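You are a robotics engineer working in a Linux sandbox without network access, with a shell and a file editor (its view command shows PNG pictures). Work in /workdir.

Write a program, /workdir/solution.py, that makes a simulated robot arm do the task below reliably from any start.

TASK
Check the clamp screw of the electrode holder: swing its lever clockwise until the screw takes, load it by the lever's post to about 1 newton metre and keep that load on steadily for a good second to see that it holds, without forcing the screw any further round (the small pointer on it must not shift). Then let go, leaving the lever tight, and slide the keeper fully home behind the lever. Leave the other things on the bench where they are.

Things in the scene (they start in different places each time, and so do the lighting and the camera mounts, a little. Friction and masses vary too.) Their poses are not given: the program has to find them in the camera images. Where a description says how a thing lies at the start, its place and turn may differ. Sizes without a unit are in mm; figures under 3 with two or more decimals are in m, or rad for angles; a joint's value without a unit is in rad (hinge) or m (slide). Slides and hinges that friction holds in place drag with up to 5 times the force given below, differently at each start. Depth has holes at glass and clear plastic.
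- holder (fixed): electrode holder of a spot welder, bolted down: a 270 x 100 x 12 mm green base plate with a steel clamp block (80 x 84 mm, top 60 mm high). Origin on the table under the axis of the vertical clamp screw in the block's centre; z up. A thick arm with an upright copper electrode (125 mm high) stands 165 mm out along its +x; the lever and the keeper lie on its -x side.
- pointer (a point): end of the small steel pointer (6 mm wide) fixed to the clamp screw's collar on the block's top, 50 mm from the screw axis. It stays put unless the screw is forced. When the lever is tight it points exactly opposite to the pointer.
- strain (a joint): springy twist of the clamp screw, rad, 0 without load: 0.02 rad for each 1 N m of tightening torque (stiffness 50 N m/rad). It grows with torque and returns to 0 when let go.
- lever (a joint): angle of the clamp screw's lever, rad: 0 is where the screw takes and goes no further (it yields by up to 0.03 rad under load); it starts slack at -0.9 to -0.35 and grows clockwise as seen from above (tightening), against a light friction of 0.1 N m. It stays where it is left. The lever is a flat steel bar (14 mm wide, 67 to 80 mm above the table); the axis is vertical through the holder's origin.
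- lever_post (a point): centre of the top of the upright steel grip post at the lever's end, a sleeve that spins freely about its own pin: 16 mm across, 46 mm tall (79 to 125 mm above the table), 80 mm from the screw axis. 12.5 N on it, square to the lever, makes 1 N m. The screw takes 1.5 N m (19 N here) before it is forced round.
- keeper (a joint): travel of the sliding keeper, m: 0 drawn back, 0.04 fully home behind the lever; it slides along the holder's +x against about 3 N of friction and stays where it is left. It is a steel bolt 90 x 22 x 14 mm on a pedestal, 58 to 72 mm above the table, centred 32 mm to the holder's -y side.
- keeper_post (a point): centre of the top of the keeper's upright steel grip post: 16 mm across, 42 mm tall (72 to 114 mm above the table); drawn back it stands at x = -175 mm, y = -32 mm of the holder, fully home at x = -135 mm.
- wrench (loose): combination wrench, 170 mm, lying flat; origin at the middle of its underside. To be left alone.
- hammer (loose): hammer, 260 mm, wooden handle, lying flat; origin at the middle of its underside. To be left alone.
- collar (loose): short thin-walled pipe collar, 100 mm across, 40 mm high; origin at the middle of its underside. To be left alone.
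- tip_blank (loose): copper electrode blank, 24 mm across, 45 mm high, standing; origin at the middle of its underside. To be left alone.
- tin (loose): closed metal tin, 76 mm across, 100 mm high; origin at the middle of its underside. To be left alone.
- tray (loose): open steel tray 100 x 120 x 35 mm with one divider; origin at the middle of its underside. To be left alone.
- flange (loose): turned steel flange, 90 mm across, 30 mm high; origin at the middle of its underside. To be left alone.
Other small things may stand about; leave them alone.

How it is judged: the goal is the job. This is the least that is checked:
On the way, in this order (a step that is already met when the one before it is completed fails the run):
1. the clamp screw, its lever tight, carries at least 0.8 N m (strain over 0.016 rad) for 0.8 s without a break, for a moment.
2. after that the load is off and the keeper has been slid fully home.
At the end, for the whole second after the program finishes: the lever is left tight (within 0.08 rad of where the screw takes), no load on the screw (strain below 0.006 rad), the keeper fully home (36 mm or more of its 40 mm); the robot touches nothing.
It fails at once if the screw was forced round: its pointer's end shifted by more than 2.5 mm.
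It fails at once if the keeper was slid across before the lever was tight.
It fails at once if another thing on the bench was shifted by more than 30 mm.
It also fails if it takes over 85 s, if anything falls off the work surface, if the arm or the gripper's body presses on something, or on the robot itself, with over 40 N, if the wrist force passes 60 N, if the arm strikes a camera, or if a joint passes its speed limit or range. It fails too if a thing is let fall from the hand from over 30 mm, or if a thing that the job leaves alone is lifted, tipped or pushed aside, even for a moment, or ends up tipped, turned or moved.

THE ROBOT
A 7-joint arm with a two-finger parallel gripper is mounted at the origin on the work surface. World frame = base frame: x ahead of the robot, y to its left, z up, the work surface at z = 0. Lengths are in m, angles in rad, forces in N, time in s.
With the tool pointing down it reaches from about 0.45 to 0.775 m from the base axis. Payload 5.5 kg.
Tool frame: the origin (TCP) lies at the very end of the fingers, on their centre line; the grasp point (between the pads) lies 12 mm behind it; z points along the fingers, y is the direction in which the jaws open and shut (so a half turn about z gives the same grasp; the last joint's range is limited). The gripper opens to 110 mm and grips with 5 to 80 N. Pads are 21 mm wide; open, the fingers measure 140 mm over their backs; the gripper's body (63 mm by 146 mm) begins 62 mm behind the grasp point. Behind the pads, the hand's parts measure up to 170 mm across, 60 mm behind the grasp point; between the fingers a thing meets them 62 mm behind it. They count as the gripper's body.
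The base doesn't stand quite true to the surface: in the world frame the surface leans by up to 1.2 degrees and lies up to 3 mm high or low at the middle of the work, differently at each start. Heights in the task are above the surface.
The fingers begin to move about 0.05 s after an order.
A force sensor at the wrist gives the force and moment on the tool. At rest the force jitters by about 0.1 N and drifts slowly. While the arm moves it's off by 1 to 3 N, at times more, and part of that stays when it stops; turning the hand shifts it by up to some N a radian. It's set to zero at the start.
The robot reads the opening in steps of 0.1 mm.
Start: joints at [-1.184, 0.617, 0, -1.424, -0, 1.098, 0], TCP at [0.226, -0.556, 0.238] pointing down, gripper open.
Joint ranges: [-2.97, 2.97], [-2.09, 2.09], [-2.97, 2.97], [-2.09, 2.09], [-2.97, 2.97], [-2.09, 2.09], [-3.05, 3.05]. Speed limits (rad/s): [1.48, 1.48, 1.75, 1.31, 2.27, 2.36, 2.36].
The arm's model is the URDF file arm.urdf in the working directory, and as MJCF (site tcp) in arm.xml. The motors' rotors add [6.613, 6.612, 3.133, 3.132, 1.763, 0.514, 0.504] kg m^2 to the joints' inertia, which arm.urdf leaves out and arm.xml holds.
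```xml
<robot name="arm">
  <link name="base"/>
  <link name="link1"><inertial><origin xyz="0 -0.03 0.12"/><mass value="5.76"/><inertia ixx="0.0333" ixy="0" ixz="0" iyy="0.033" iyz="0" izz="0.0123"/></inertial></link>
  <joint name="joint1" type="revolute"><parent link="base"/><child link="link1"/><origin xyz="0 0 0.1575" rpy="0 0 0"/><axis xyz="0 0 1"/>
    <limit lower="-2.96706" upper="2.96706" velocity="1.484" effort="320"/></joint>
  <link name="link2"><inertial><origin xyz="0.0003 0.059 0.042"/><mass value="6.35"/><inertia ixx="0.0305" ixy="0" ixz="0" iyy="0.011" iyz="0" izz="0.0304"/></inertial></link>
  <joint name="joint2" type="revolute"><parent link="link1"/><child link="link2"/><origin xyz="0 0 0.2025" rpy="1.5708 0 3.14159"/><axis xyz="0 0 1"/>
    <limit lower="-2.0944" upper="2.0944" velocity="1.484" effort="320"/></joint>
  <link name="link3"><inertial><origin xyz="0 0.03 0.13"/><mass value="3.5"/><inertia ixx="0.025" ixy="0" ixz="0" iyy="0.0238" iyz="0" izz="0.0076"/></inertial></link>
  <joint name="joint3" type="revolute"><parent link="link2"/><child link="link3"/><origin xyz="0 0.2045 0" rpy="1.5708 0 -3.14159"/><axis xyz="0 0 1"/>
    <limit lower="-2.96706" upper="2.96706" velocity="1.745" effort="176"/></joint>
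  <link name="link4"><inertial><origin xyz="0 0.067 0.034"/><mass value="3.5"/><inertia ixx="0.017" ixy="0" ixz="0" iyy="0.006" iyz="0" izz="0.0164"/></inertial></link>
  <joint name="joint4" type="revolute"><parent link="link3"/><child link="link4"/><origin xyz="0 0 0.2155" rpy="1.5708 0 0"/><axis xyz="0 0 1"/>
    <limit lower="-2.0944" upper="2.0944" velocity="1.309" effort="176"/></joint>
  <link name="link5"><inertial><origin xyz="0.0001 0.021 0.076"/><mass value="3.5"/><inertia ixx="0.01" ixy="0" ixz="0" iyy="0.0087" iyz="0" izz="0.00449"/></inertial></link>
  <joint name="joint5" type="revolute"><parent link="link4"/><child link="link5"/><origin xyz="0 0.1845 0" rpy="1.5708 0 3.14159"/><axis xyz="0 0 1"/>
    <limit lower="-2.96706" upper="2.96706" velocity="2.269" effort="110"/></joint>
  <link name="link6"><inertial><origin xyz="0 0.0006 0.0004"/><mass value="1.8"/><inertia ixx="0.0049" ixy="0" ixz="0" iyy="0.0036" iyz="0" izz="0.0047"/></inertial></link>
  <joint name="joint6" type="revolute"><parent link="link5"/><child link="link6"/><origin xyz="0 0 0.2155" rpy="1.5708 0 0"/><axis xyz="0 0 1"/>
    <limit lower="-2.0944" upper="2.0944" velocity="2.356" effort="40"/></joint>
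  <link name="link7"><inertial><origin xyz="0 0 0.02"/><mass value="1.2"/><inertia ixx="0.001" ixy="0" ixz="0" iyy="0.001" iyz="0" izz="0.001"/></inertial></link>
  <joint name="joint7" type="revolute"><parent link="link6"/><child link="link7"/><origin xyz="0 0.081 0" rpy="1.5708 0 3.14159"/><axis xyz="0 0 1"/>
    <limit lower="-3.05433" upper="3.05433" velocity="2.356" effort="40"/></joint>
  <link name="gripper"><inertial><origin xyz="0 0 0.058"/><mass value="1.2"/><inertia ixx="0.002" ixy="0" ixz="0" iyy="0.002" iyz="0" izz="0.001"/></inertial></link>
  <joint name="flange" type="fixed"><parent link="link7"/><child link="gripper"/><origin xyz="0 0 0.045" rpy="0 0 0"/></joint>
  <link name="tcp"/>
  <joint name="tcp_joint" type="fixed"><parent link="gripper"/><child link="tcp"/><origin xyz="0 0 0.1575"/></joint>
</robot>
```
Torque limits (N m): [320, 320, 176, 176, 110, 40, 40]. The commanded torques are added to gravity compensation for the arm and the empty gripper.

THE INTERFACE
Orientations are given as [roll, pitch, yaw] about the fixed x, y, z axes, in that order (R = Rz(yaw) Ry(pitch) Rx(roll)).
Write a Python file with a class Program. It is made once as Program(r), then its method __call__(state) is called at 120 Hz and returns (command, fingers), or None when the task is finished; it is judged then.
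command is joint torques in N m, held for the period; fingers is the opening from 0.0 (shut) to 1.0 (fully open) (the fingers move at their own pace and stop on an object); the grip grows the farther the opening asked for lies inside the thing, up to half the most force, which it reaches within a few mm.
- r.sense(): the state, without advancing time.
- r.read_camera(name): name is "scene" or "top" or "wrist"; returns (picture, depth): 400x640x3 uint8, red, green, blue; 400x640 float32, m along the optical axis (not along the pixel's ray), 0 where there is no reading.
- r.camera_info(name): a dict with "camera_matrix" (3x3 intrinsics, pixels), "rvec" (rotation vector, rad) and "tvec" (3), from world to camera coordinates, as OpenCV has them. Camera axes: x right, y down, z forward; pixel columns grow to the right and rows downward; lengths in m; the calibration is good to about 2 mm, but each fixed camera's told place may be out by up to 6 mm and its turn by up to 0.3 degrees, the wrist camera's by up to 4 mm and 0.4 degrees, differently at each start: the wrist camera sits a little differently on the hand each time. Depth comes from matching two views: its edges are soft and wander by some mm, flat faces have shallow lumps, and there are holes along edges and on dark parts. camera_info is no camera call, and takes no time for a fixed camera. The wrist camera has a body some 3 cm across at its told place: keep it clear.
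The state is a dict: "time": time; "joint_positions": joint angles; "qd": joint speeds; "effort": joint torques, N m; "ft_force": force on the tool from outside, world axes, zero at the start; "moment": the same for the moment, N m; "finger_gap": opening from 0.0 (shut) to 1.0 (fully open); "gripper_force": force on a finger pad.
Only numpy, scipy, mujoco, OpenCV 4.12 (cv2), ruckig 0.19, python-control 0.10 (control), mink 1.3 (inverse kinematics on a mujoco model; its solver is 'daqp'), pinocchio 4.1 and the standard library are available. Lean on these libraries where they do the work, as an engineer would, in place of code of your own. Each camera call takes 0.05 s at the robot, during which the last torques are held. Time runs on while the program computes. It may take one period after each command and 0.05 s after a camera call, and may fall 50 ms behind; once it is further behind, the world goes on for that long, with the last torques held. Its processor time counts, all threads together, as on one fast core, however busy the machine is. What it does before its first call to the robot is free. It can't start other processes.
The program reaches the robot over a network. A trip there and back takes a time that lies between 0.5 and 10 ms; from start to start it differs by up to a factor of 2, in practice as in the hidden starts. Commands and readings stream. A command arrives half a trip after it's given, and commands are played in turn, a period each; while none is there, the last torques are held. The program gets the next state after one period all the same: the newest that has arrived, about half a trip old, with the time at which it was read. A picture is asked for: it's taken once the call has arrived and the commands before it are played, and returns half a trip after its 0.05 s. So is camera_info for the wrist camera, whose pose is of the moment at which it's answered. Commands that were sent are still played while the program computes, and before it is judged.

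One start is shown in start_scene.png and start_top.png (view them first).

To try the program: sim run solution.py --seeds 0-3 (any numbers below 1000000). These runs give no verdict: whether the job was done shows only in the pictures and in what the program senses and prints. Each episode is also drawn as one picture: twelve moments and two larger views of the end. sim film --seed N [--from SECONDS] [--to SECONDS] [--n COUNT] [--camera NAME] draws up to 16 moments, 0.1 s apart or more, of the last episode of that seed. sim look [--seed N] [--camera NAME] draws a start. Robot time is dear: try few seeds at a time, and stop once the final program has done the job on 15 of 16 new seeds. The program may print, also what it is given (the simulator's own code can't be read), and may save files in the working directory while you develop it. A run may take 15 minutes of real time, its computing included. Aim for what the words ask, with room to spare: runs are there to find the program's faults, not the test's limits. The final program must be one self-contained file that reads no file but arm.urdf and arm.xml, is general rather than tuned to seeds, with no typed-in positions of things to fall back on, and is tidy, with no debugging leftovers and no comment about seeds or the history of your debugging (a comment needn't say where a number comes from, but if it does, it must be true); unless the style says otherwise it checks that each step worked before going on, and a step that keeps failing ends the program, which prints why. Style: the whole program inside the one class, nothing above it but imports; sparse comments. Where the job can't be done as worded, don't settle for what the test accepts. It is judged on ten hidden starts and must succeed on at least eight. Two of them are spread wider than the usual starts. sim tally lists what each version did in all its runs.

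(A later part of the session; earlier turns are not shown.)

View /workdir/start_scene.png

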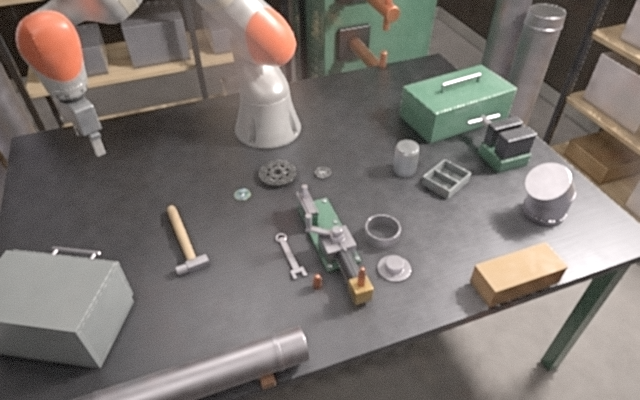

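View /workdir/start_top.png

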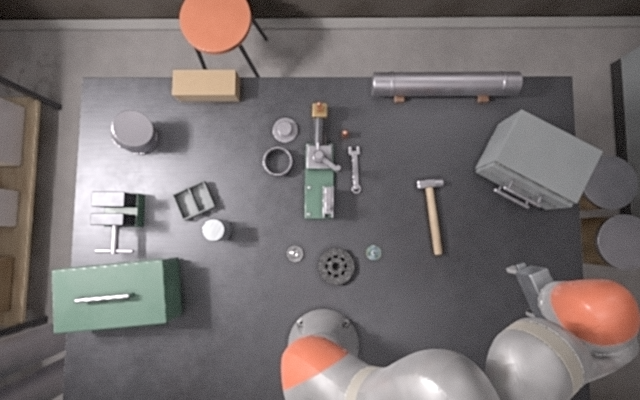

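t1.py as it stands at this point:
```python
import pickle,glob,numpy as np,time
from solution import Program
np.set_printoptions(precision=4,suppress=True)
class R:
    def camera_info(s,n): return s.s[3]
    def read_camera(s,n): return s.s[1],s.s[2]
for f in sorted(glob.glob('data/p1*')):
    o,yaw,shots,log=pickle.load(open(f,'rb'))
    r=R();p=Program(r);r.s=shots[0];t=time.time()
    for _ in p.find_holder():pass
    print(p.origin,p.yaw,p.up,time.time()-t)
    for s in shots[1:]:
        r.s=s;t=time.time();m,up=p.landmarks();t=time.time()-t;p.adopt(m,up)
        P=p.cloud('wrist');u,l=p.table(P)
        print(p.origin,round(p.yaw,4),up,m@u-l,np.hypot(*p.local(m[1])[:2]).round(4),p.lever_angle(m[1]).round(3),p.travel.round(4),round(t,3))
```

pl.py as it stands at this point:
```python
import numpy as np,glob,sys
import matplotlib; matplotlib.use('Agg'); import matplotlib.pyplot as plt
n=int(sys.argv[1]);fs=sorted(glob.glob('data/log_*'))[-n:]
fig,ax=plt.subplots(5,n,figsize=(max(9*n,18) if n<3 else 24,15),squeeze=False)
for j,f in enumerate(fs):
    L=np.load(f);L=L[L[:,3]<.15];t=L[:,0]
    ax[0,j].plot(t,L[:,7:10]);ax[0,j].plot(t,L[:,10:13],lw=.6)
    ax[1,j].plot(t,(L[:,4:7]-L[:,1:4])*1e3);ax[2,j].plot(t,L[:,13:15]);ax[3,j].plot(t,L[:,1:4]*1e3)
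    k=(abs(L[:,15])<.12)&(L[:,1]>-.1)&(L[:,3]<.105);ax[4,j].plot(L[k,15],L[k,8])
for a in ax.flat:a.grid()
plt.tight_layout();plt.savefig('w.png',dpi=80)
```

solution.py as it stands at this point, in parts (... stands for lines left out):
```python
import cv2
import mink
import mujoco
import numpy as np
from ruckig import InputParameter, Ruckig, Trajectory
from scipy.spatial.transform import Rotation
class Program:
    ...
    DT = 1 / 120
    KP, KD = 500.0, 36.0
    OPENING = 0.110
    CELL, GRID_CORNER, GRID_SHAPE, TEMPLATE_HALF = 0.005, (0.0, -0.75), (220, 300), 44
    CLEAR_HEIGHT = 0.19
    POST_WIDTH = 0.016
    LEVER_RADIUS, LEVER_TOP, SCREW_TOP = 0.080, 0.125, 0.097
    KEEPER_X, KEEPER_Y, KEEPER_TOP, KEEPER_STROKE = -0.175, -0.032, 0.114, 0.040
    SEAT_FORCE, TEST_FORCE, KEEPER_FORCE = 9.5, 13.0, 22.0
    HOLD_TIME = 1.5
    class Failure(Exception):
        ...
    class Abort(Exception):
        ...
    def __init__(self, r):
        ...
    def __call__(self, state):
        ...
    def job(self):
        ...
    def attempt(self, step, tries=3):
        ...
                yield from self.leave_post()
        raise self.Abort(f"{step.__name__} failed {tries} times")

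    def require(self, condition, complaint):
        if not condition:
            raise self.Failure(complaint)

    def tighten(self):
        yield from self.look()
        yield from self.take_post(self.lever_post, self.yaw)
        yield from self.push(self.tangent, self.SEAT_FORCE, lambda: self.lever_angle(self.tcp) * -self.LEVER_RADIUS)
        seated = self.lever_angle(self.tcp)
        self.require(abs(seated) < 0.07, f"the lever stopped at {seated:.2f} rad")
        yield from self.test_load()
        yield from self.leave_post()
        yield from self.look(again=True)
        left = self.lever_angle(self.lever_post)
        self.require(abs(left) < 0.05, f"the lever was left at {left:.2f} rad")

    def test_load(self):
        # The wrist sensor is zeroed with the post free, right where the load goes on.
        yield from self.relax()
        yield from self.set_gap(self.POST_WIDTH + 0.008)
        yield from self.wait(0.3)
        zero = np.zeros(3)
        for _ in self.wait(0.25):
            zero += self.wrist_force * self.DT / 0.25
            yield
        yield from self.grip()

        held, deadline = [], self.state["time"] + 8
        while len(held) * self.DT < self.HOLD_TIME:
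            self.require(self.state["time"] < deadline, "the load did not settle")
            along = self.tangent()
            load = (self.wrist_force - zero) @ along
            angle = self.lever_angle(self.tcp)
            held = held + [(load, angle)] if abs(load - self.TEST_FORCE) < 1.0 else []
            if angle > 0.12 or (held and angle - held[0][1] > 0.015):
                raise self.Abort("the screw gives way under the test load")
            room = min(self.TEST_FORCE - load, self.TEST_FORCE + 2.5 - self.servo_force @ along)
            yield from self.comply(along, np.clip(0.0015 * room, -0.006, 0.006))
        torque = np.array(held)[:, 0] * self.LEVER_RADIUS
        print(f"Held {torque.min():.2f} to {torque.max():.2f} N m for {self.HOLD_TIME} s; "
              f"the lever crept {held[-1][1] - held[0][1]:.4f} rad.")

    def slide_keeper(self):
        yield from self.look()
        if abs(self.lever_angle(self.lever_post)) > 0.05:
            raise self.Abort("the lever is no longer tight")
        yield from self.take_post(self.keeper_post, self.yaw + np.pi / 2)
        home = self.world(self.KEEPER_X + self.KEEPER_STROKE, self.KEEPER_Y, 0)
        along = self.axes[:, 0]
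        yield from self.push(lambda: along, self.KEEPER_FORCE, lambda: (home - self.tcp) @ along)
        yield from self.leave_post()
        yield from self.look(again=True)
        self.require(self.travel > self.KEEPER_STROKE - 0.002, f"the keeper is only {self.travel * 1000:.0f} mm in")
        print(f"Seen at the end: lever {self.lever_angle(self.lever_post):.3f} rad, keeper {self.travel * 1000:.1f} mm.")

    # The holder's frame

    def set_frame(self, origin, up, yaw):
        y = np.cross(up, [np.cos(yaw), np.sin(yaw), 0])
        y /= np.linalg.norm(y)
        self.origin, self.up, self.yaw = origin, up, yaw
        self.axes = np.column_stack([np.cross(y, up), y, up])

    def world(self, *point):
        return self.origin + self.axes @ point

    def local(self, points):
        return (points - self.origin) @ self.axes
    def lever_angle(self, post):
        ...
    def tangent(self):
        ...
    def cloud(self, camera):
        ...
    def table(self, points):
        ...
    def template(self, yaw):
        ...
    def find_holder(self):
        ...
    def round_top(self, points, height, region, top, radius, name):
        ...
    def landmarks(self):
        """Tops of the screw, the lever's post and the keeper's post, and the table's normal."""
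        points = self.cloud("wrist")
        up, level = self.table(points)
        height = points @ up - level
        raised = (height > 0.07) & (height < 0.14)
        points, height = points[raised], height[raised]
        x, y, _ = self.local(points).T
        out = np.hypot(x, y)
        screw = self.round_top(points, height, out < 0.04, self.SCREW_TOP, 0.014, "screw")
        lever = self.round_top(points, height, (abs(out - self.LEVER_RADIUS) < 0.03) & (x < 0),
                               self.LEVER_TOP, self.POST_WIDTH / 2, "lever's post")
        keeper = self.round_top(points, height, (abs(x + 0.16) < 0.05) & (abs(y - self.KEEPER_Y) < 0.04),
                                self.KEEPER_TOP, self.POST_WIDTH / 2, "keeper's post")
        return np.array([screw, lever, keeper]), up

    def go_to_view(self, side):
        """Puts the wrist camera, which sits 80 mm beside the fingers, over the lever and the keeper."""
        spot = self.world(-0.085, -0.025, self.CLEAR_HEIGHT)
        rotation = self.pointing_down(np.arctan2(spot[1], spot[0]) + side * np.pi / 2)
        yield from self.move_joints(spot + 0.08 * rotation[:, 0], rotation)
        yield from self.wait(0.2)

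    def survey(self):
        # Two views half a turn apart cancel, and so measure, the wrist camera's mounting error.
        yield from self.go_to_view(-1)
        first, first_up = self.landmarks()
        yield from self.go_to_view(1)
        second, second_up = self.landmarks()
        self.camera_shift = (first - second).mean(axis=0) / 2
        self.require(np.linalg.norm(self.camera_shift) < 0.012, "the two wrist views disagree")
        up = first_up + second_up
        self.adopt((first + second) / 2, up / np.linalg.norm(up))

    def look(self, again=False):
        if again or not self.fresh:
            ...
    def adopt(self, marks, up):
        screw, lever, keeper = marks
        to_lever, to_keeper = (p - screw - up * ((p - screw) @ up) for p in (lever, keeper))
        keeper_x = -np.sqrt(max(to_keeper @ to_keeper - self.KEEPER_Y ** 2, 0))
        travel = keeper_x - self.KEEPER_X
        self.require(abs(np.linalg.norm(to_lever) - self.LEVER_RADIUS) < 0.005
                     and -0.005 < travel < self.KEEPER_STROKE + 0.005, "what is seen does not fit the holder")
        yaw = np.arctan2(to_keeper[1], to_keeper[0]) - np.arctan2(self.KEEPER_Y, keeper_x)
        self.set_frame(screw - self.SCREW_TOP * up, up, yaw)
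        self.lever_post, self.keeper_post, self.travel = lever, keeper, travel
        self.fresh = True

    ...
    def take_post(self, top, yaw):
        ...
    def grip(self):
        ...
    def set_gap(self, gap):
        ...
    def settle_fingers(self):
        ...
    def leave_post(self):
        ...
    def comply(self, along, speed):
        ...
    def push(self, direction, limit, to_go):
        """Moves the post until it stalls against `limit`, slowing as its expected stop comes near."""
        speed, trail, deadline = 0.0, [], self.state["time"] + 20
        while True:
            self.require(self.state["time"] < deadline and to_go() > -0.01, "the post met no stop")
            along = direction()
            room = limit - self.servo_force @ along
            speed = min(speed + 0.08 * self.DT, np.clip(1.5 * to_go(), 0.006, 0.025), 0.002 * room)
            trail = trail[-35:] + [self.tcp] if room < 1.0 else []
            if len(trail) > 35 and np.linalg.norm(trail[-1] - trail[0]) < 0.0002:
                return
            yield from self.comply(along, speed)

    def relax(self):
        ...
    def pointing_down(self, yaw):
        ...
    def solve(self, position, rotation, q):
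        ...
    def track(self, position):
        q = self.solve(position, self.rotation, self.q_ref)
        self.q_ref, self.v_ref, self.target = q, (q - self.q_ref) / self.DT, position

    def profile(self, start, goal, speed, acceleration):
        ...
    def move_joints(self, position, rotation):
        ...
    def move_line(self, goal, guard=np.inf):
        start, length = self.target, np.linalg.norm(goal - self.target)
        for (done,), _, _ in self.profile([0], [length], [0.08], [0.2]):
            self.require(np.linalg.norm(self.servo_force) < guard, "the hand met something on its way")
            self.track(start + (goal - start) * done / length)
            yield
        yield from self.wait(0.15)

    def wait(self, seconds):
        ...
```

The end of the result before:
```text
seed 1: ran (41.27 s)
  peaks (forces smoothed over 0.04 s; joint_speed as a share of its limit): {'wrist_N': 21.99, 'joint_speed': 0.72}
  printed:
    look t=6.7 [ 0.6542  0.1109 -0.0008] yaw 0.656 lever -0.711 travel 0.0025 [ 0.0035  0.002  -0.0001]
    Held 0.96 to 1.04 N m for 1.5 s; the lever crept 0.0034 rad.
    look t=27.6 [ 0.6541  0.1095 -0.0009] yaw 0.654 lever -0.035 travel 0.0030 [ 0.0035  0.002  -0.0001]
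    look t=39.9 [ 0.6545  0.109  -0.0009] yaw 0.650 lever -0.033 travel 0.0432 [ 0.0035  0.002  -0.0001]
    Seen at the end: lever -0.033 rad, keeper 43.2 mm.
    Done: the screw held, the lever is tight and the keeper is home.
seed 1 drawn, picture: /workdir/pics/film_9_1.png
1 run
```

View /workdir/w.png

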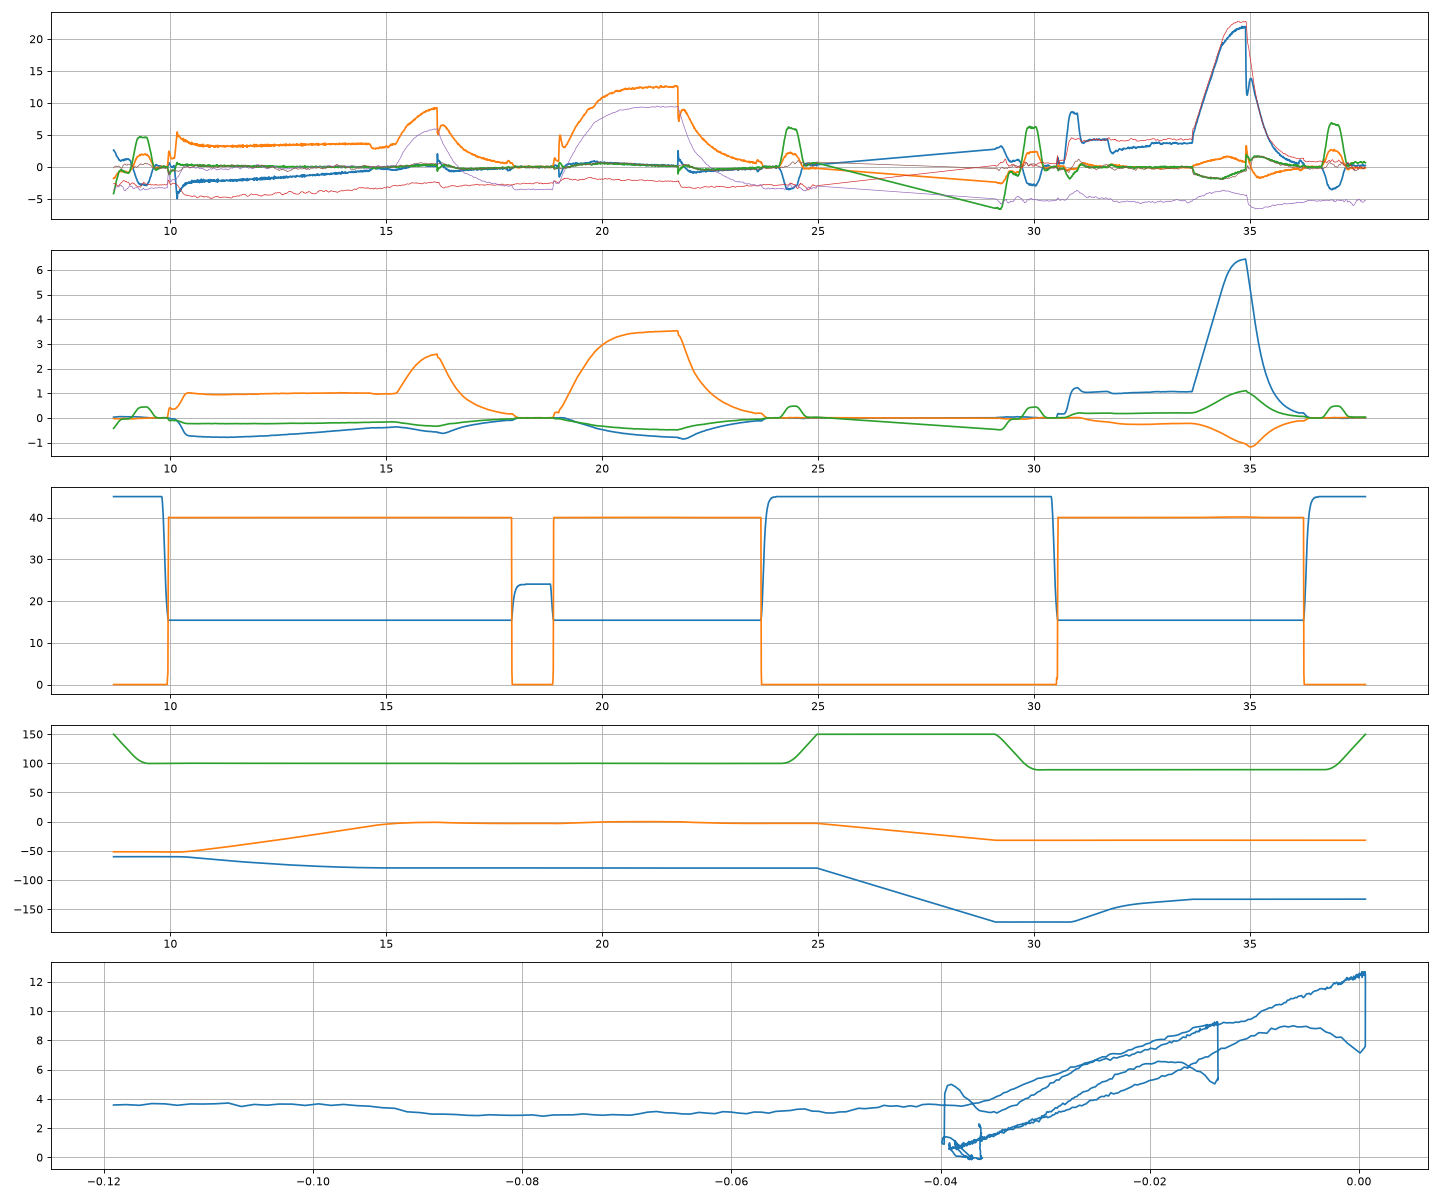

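```bash
cd /workdir; cat > t2.py <<'E'
import pickle,glob,numpy as np,time,cv2
import matplotlib; matplotlib.use('Agg'); import matplotlib.pyplot as plt
from solution import Program
class R:
    def camera_info(s,n): return s.s[3]
    def read_camera(s,n): return s.s[1],s.s[2]
fig,ax=plt.subplots(3,4,figsize=(22,14))
for i,f in enumerate(sorted(glob.glob('data/p1*'))):
    o,yaw,shots,log=pickle.load(open(f,'rb'))
    r=R();p=Program(r);r.s=shots[0]
    for _ in p.find_holder():pass
    for j,s in enumerate(shots[1:]):
        r.s=s;m,up=p.landmarks();p.adopt(m,up)
        P=p.local(p.cloud('wrist'))
        if j%2==0:
            k=(abs(P[:,0])<.07)&(abs(P[:,1])<.06)&(P[:,2]>.05);ax[i,j].scatter(P[k,0],P[k,1],c=P[k,2],s=8,vmin=.055,vmax=.072,cmap='turbo');ax[i,j].set_aspect(1);ax[i,j].grid()
        else:
            x,y=np.meshgrid(np.linspace(-.07,.07,400),np.linspace(-.06,.06,340));W=p.origin+np.stack([x,y,0*x+.065],-1)@p.axes.T
            uv=cv2.projectPoints(W.reshape(-1,3),s[3]['rvec'],s[3]['tvec'],s[3]['camera_matrix'],None)[0].reshape(340,400,2).astype('f')
            ax[i,j].imshow(cv2.remap(s[1],uv[...,0],uv[...,1],cv2.INTER_CUBIC),origin='lower',extent=[-.07,.07,-.06,.06]);ax[i,j].axhline(0,c='r',lw=.6)
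plt.tight_layout();plt.savefig('v.png',dpi=80)
E
python3 t2.py
```

View /workdir/v.png

View /workdir/pics/film_9_1.png

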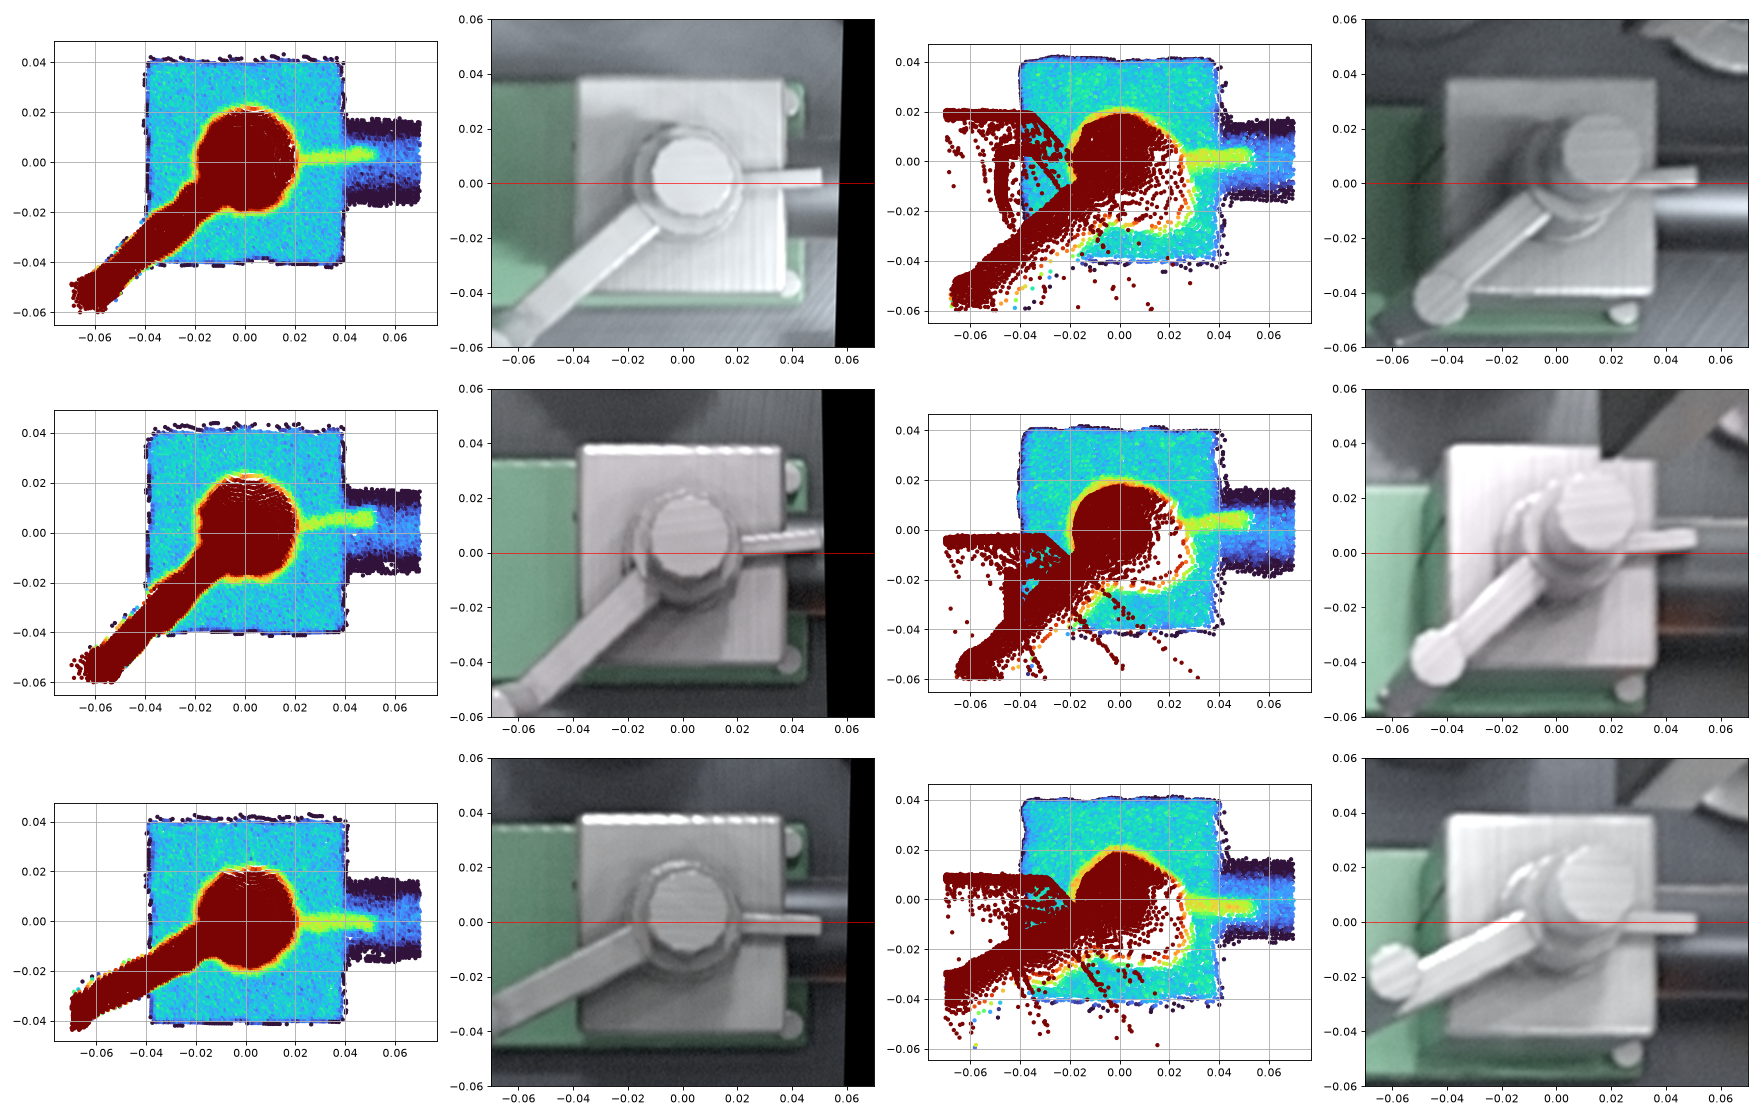

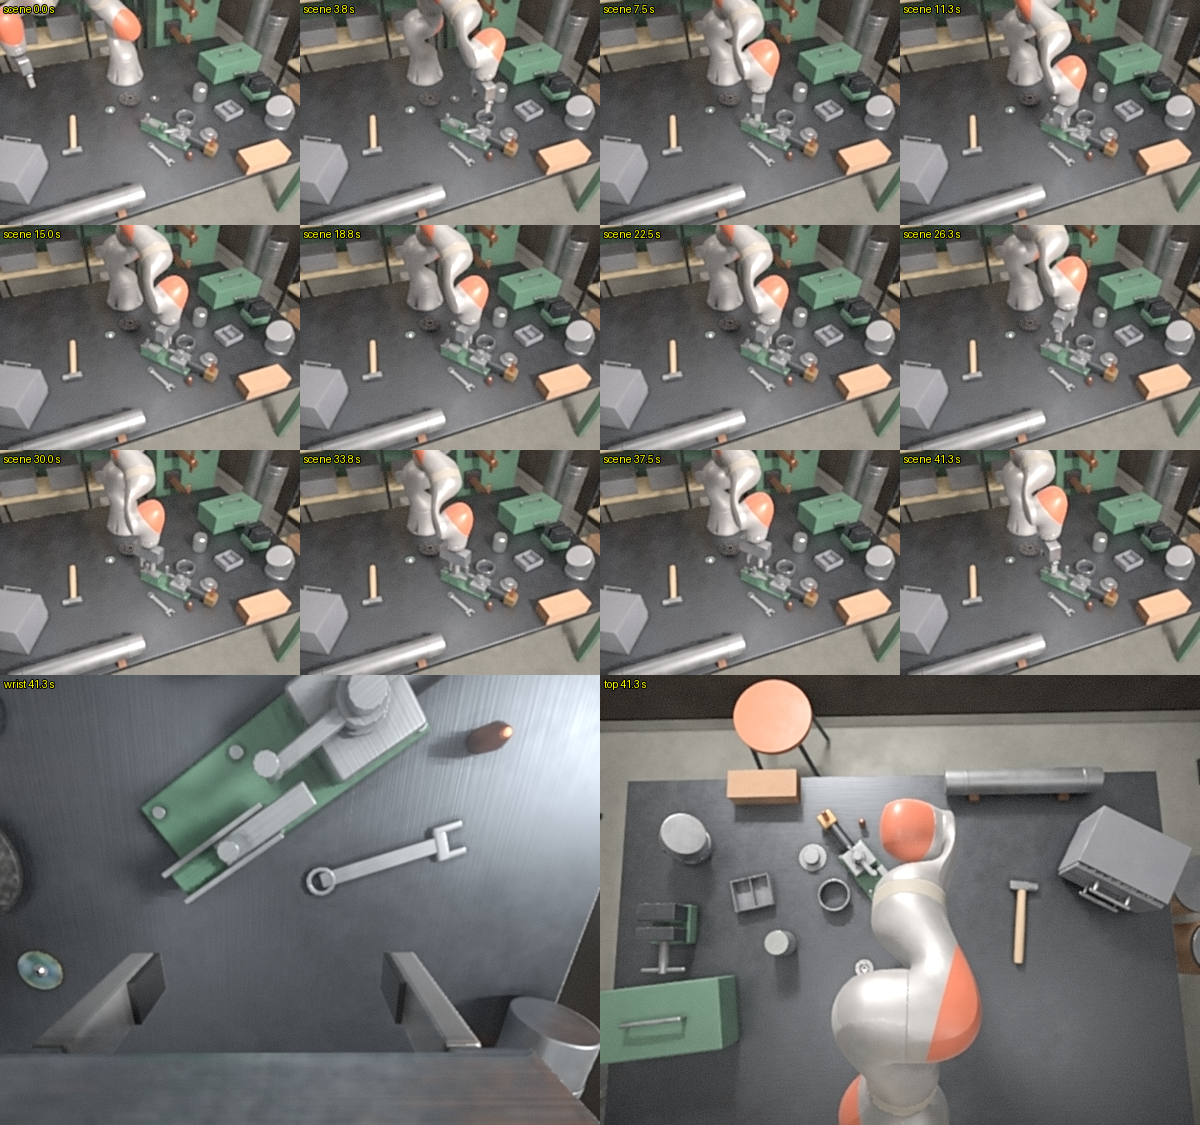

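```bash
cd /workdir; python3 - <<'E'
s=open('solution.py').read()
def rep(a,b):
    global s
    assert s.count(a)==1,a
    s=s.replace(a,b)
a=s.index("    def tighten(self):");b=s.index("    # The holder's frame")
s=s[:a]+'''    def tighten(self):
        yield from self.look()
        yield from self.take_post(self.lever_post, self.yaw - self.takes)
        yield from self.push(self.tangent, self.SEAT_FORCE,
                             lambda: (self.takes - self.lever_angle(self.tcp)) * self.LEVER_RADIUS)
        yield from self.relax()
        self.tight = self.lever_angle(self.tcp)
        self.require(abs(self.tight - self.takes) < 0.1,
                     f"the lever stopped {self.tight - self.takes:.2f} rad from where the pointer says")
        yield from self.test_load()
        yield from self.relax()
        turned = self.lever_angle(self.tcp) - self.tight
        if turned > 0.04:
            raise self.Abort(f"the screw went {turned:.3f} rad further round under the test load")
        yield from self.leave_post()
        yield from self.look()
        self.require(self.lever_is_tight(), "the lever did not stay tight")

    def test_load(self):
        # The wrist sensor is zeroed with the post free, right where the load goes on.
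        yield from self.set_gap(self.POST_WIDTH + 0.008)
        readings = []
        for _ in self.wait(0.4):
            readings.append(self.wrist_force.copy())
            yield
        zero = np.mean(readings[len(readings) // 2:], axis=0)
        yield from self.grip()

        held, deadline = [], self.state["time"] + 8
        while len(held) * self.DT < self.HOLD_TIME:
            self.require(self.state["time"] < deadline, "the load did not settle")
            along = self.tangent()
            load = (self.wrist_force - zero) @ along
            angle = self.lever_angle(self.tcp)
            held = held + [(load, angle)] if abs(load - self.TEST_FORCE) < 1.0 else []
            if angle - self.tight > 0.09 or (held and angle - held[0][1] > 0.02):
                raise self.Abort("the screw gives way under the test load")
            room = min(self.TEST_FORCE - load, self.TEST_FORCE + 2.5 - self.servo_force @ along)
            yield from self.comply(along, np.clip(0.0015 * room, -0.006, 0.006))
        torque = np.array(held)[:, 0] * self.LEVER_RADIUS
        print(f"Held {torque.min():.2f} to {torque.max():.2f} N m for {self.HOLD_TIME} s.")

    def lever_is_tight(self):
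        return self.lever_angle(self.lever_post) > self.tight - 0.05

    def slide_keeper(self):
        yield from self.look()
        if not self.lever_is_tight():
            raise self.Abort("the lever is no longer tight")
        yield from self.take_post(self.keeper_post, self.yaw + np.pi / 2)
        home = self.world(self.KEEPER_X + self.KEEPER_STROKE, self.KEEPER_Y, 0)
        along = self.axes[:, 0]
        yield from self.push(lambda: along, self.KEEPER_FORCE, lambda: (home - self.tcp) @ along)
        yield from self.leave_post()
        yield from self.look()
        self.require(self.travel > self.KEEPER_STROKE - 0.0015, f"the keeper is only {self.travel * 1000:.0f} mm in")
        self.require(self.lever_is_tight(), "the lever has moved")

'''+s[b:]
rep('''        """Tops of the screw, the lever's post and the keeper's post, and the table's normal."""''','''        """Tops of the screw, both posts and the pointer's outer part, and the table's normal."""''')
rep("raised = (height > 0.07)","raised = (height > 0.05)")
rep('''        return np.array([screw, lever, keeper]), up
''','''        x, y, _ = ((points - screw) @ self.axes).T
        out = np.hypot(x, y)
        block = (out > 0.028) & (out < 0.038)
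        self.require(block.sum() > 100, "the clamp block is not in view")
        rise = height - np.median(height[block])
        pointer = points[(out > 0.032) & (out < 0.052) & (abs(y) < 0.5 * x) & (rise > 0.003) & (rise < 0.01)]
        self.require(len(pointer) > 20, "the pointer is not in view")
        return np.array([screw, lever, keeper, np.median(pointer, axis=0)]), up
''')
a=s.index("    def go_to_view(");b=s.index("    def survey(")
s=s[:a]+'''    def go_to_view(self, side):
        """Puts the wrist camera over the holder, with the holder along the picture's long side."""
        spot = self.world(-0.06, -0.025, self.CLEAR_HEIGHT)
        bearing = np.arctan2(spot[1], spot[0])
        skew = np.clip((self.yaw - bearing + np.pi / 2) % np.pi - np.pi / 2, -1.2, 1.2)
        rotation = self.pointing_down(bearing + skew + side * np.pi / 2)
        yield from self.move_joints(spot + 0.06 * rotation[:, 0], rotation)
        yield from self.wait(0.2)

'''+s[b:]
rep('''        self.adopt((first + second) / 2, up / np.linalg.norm(up))

    def look(self, again=False):
        if again or not self.fresh:''','''        marks = (first + second) / 2
        self.adopt(marks, up / np.linalg.norm(up))
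        self.takes = self.lever_angle(2 * marks[0] - marks[3])

    def look(self):
        """Looks again if anything has been touched since the last look."""
        if not self.fresh:''')
rep("screw, lever, keeper = marks","screw, lever, keeper, _ = marks")
rep("0.002 * room","0.003 * room")
rep('''            self.track(start + (goal - start) * done / length)
''','''            before = self.v_ref
            self.track(start + (goal - start) * done / length)
            self.a_ref = (self.v_ref - before) / self.DT
''')
rep('''        self.q_ref, self.v_ref, self.target = q, (q - self.q_ref) / self.DT, position''','''        self.q_ref, self.v_ref, self.a_ref = q, (q - self.q_ref) / self.DT, np.zeros(7)
        self.target = position''')
open('solution.py','w').write(s)
w=open('wrap.txt').read()
w=w.replace("travel %.4f' % (s.yaw, s.lever_angle(m[1]), s.travel), s.camera_shift.round(4))","travel %.4f takes %.3f tight %.3f' % (s.yaw, s.lever_angle(m[1]), s.travel, s.lever_angle(2*m[0]-m[3]), getattr(s,'tight',9)), s.camera_shift.round(4))")
w+='''    def relax(s):
        f = s.servo_force.copy()
        yield from Base.relax(s)
        print('  relax t=%.1f' % s.state['time'], f'{np.linalg.norm(f):.1f} N', (s.local(s.tcp)*1e3).round(1), 'a %.3f q4 %.2f q7 %.2f' % (s.lever_angle(s.tcp), s.q_ref[3], s.q_ref[6])) if np.linalg.norm(f) > 2 else None
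'''
open('wrap.txt','w').write(w)
E
python3 t1.py | cut -c1-150; cat solution.py wrap.txt > dev.py; sim run dev.py --seeds 2-4; python3 pl.py 3
```

View /workdir/w.png

```text
[ 0.65    0.12   -0.0042] 0.6283185307179586 [ 0.0171 -0.0042  0.9998] 0.06327247619628906
[ 0.6509  0.1136 -0.0008] 0.6593 [0.0193 0.0009 0.9998] [0.0974 0.1253 0.1139 0.0643] 0.0786 -0.711 0.0022 0.011
[ 0.6511  0.1135 -0.0008] 0.658 [0.0193 0.0008 0.9998] [0.0974 0.1254 0.1139 0.0643] 0.0791 -0.716 0.0026 0.015
[ 0.6515  0.1076 -0.0009] 0.6571 [0.0173 0.0037 0.9998] [0.0973 0.125  0.1142 0.0643] 0.0786 -0.71 0.002 0.01
[ 0.6565  0.1144 -0.0005] 0.6617 [ 0.0168 -0.0014  0.9999] [0.0973 0.1254 0.1141 0.0644] 0.0798 -0.706 0.0014 0.011
[ 0.66    0.01   -0.0001] 0.13962634015954636 [-0.0203 -0.0031  0.9998] 0.0587458610534668
[0.6593 0.0175 0.0036] 0.1242 [-0.0171 -0.0086  0.9998] [0.0974 0.1253 0.1143 0.0642] 0.0782 -0.755 0.0022 0.011
[0.6596 0.0175 0.0037] 0.124 [-0.017  -0.0086  0.9998] [0.0975 0.1253 0.1143 0.0644] 0.079 -0.758 0.0017 0.01
[0.6576 0.0172 0.0034] 0.1211 [-0.0165 -0.0035  0.9999] [0.0974 0.1253 0.1142 0.0642] 0.0793 -0.765 0.0017 0.011
[0.6602 0.016  0.0041] 0.1258 [-0.0222 -0.0081  0.9997] [0.0974 0.1252 0.1143 0.0643] 0.08 -0.762 0.0018 0.01
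[0.62   0.05   0.0043] -0.06981317007977318 [-0.0052 -0.0145  0.9999] 0.05743098258972168
[0.6116 0.0509 0.002 ] -0.047 [-0.003  -0.0107  0.9999] [0.0973 0.1251 0.1136 0.0641] 0.079 -0.487 0.0028 0.01
[0.612  0.0507 0.0019] -0.0444 [-0.0028 -0.0108  0.9999] [0.0973 0.1251 0.1137 0.0643] 0.0787 -0.477 0.0019 0.015
[0.6138 0.0495 0.0022] -0.0448 [-0.0063 -0.0135  0.9999] [0.0971 0.1248 0.114  0.0644] 0.0789 -0.479 0.0024 0.01
[0.6137 0.053  0.0016] -0.0429 [ 0.0001 -0.0141  0.9999] [0.0971 0.1249 0.1138 0.064 ] 0.0799 -0.473 0.0022 0.01
seed 2: ran (39.23 s)
  peaks (forces smoothed over 0.04 s; joint_speed as a share of its limit): {'wrist_N': 22.27, 'joint_speed': 0.72}
  printed:
    look t=6.6 [0.6143 0.0508 0.0021] yaw -0.044 lever -0.477 travel 0.0021 takes 0.022 tight 9.000 [-0.0003  0.0026  0.0001]
      relax t=16.0 9.4 N [-78.9   2.9  99.9] a 0.037 q4 -1.71 q7 0.15
    Held 0.96 to 1.04 N m for 1.5 s.
      relax t=21.2 12.8 N [-78.7   2.9 100. ] a 0.037 q4 -1.71 q7 0.15
    look t=25.6 [0.614  0.0509 0.0022] yaw -0.045 lever 0.028 travel 0.0023 takes 0.030 tight 0.037 [-0.0003  0.0026  0.0001]
      relax t=34.1 22.0 N [-134.   -31.8   87.9] a -0.233 q4 -1.90 q7 -1.50
    look t=37.9 [0.6138 0.0511 0.0022] yaw -0.047 lever 0.022 travel 0.0422 takes 0.035 tight 0.037 [-0.0003  0.0026  0.0001]
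    Done: the screw held, the lever is tight and the keeper is home.
seed 3: ran (40.51 s)
  peaks (forces smoothed over 0.04 s; joint_speed as a share of its limit): {'wrist_N': 22.29, 'joint_speed': 0.72}
  printed:
    look t=6.5 [0.6596 0.0164 0.0036] yaw 0.122 lever -0.757 travel 0.0019 takes -0.116 tight 9.000 [ 0.0008 -0.0004  0.0001]
      relax t=17.0 9.4 N [-79.4  -6.8 100. ] a -0.086 q4 -1.59 q7 -0.25
    Held 0.96 to 1.04 N m for 1.5 s.
      relax t=22.3 12.9 N [-79.4  -6.8 100. ] a -0.085 q4 -1.59 q7 -0.25
    look t=26.6 [0.6592 0.0164 0.0035] yaw 0.121 lever -0.094 travel 0.0017 takes -0.106 tight -0.086 [ 0.0008 -0.0004  0.0001]
      relax t=35.3 22.0 N [-134.4  -31.9   89.5] a -0.233 q4 -1.76 q7 -1.76
    look t=39.1 [0.659  0.0165 0.0034] yaw 0.123 lever -0.096 travel 0.0418 takes -0.100 tight -0.086 [ 0.0008 -0.0004  0.0001]
    Done: the screw held, the lever is tight and the keeper is home.
seed 4: ran (40.14 s)
  peaks (forces smoothed over 0.04 s; joint_speed as a share of its limit): {'wrist_N': 22.24, 'joint_speed': 0.72}
  printed:
    look t=6.7 [ 0.5995  0.056  -0.0013] yaw 0.006 lever -0.662 travel 0.0015 takes 0.018 tight 9.000 [ 0.0011 -0.0007  0.    ]
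      relax t=17.0 9.5 N [-79.3   3.  100.1] a 0.038 q4 -1.74 q7 0.13
    Held 0.96 to 1.05 N m for 1.5 s.
      relax t=22.2 13.0 N [-79.2   3.  100.2] a 0.038 q4 -1.74 q7 0.13
    look t=26.6 [ 0.5993  0.0559 -0.0014] yaw 0.005 lever 0.028 travel 0.0020 takes 0.008 tight 0.038 [ 0.0011 -0.0007  0.    ]
      relax t=35.0 21.7 N [-134.5  -32.1   89.2] a -0.234 q4 -1.92 q7 -1.52
    look t=38.8 [ 0.5993  0.0562 -0.0014] yaw 0.005 lever 0.024 travel 0.0413 takes 0.037 tight 0.038 [ 0.0011 -0.0007  0.    ]
    Done: the screw held, the lever is tight and the keeper is home.
seed 2 drawn, picture: /workdir/pics/film_12_2.png
seed 3 drawn, picture: /workdir/pics/film_12_3.png
seed 4 drawn, picture: /workdir/pics/film_12_4.png
3 run
```

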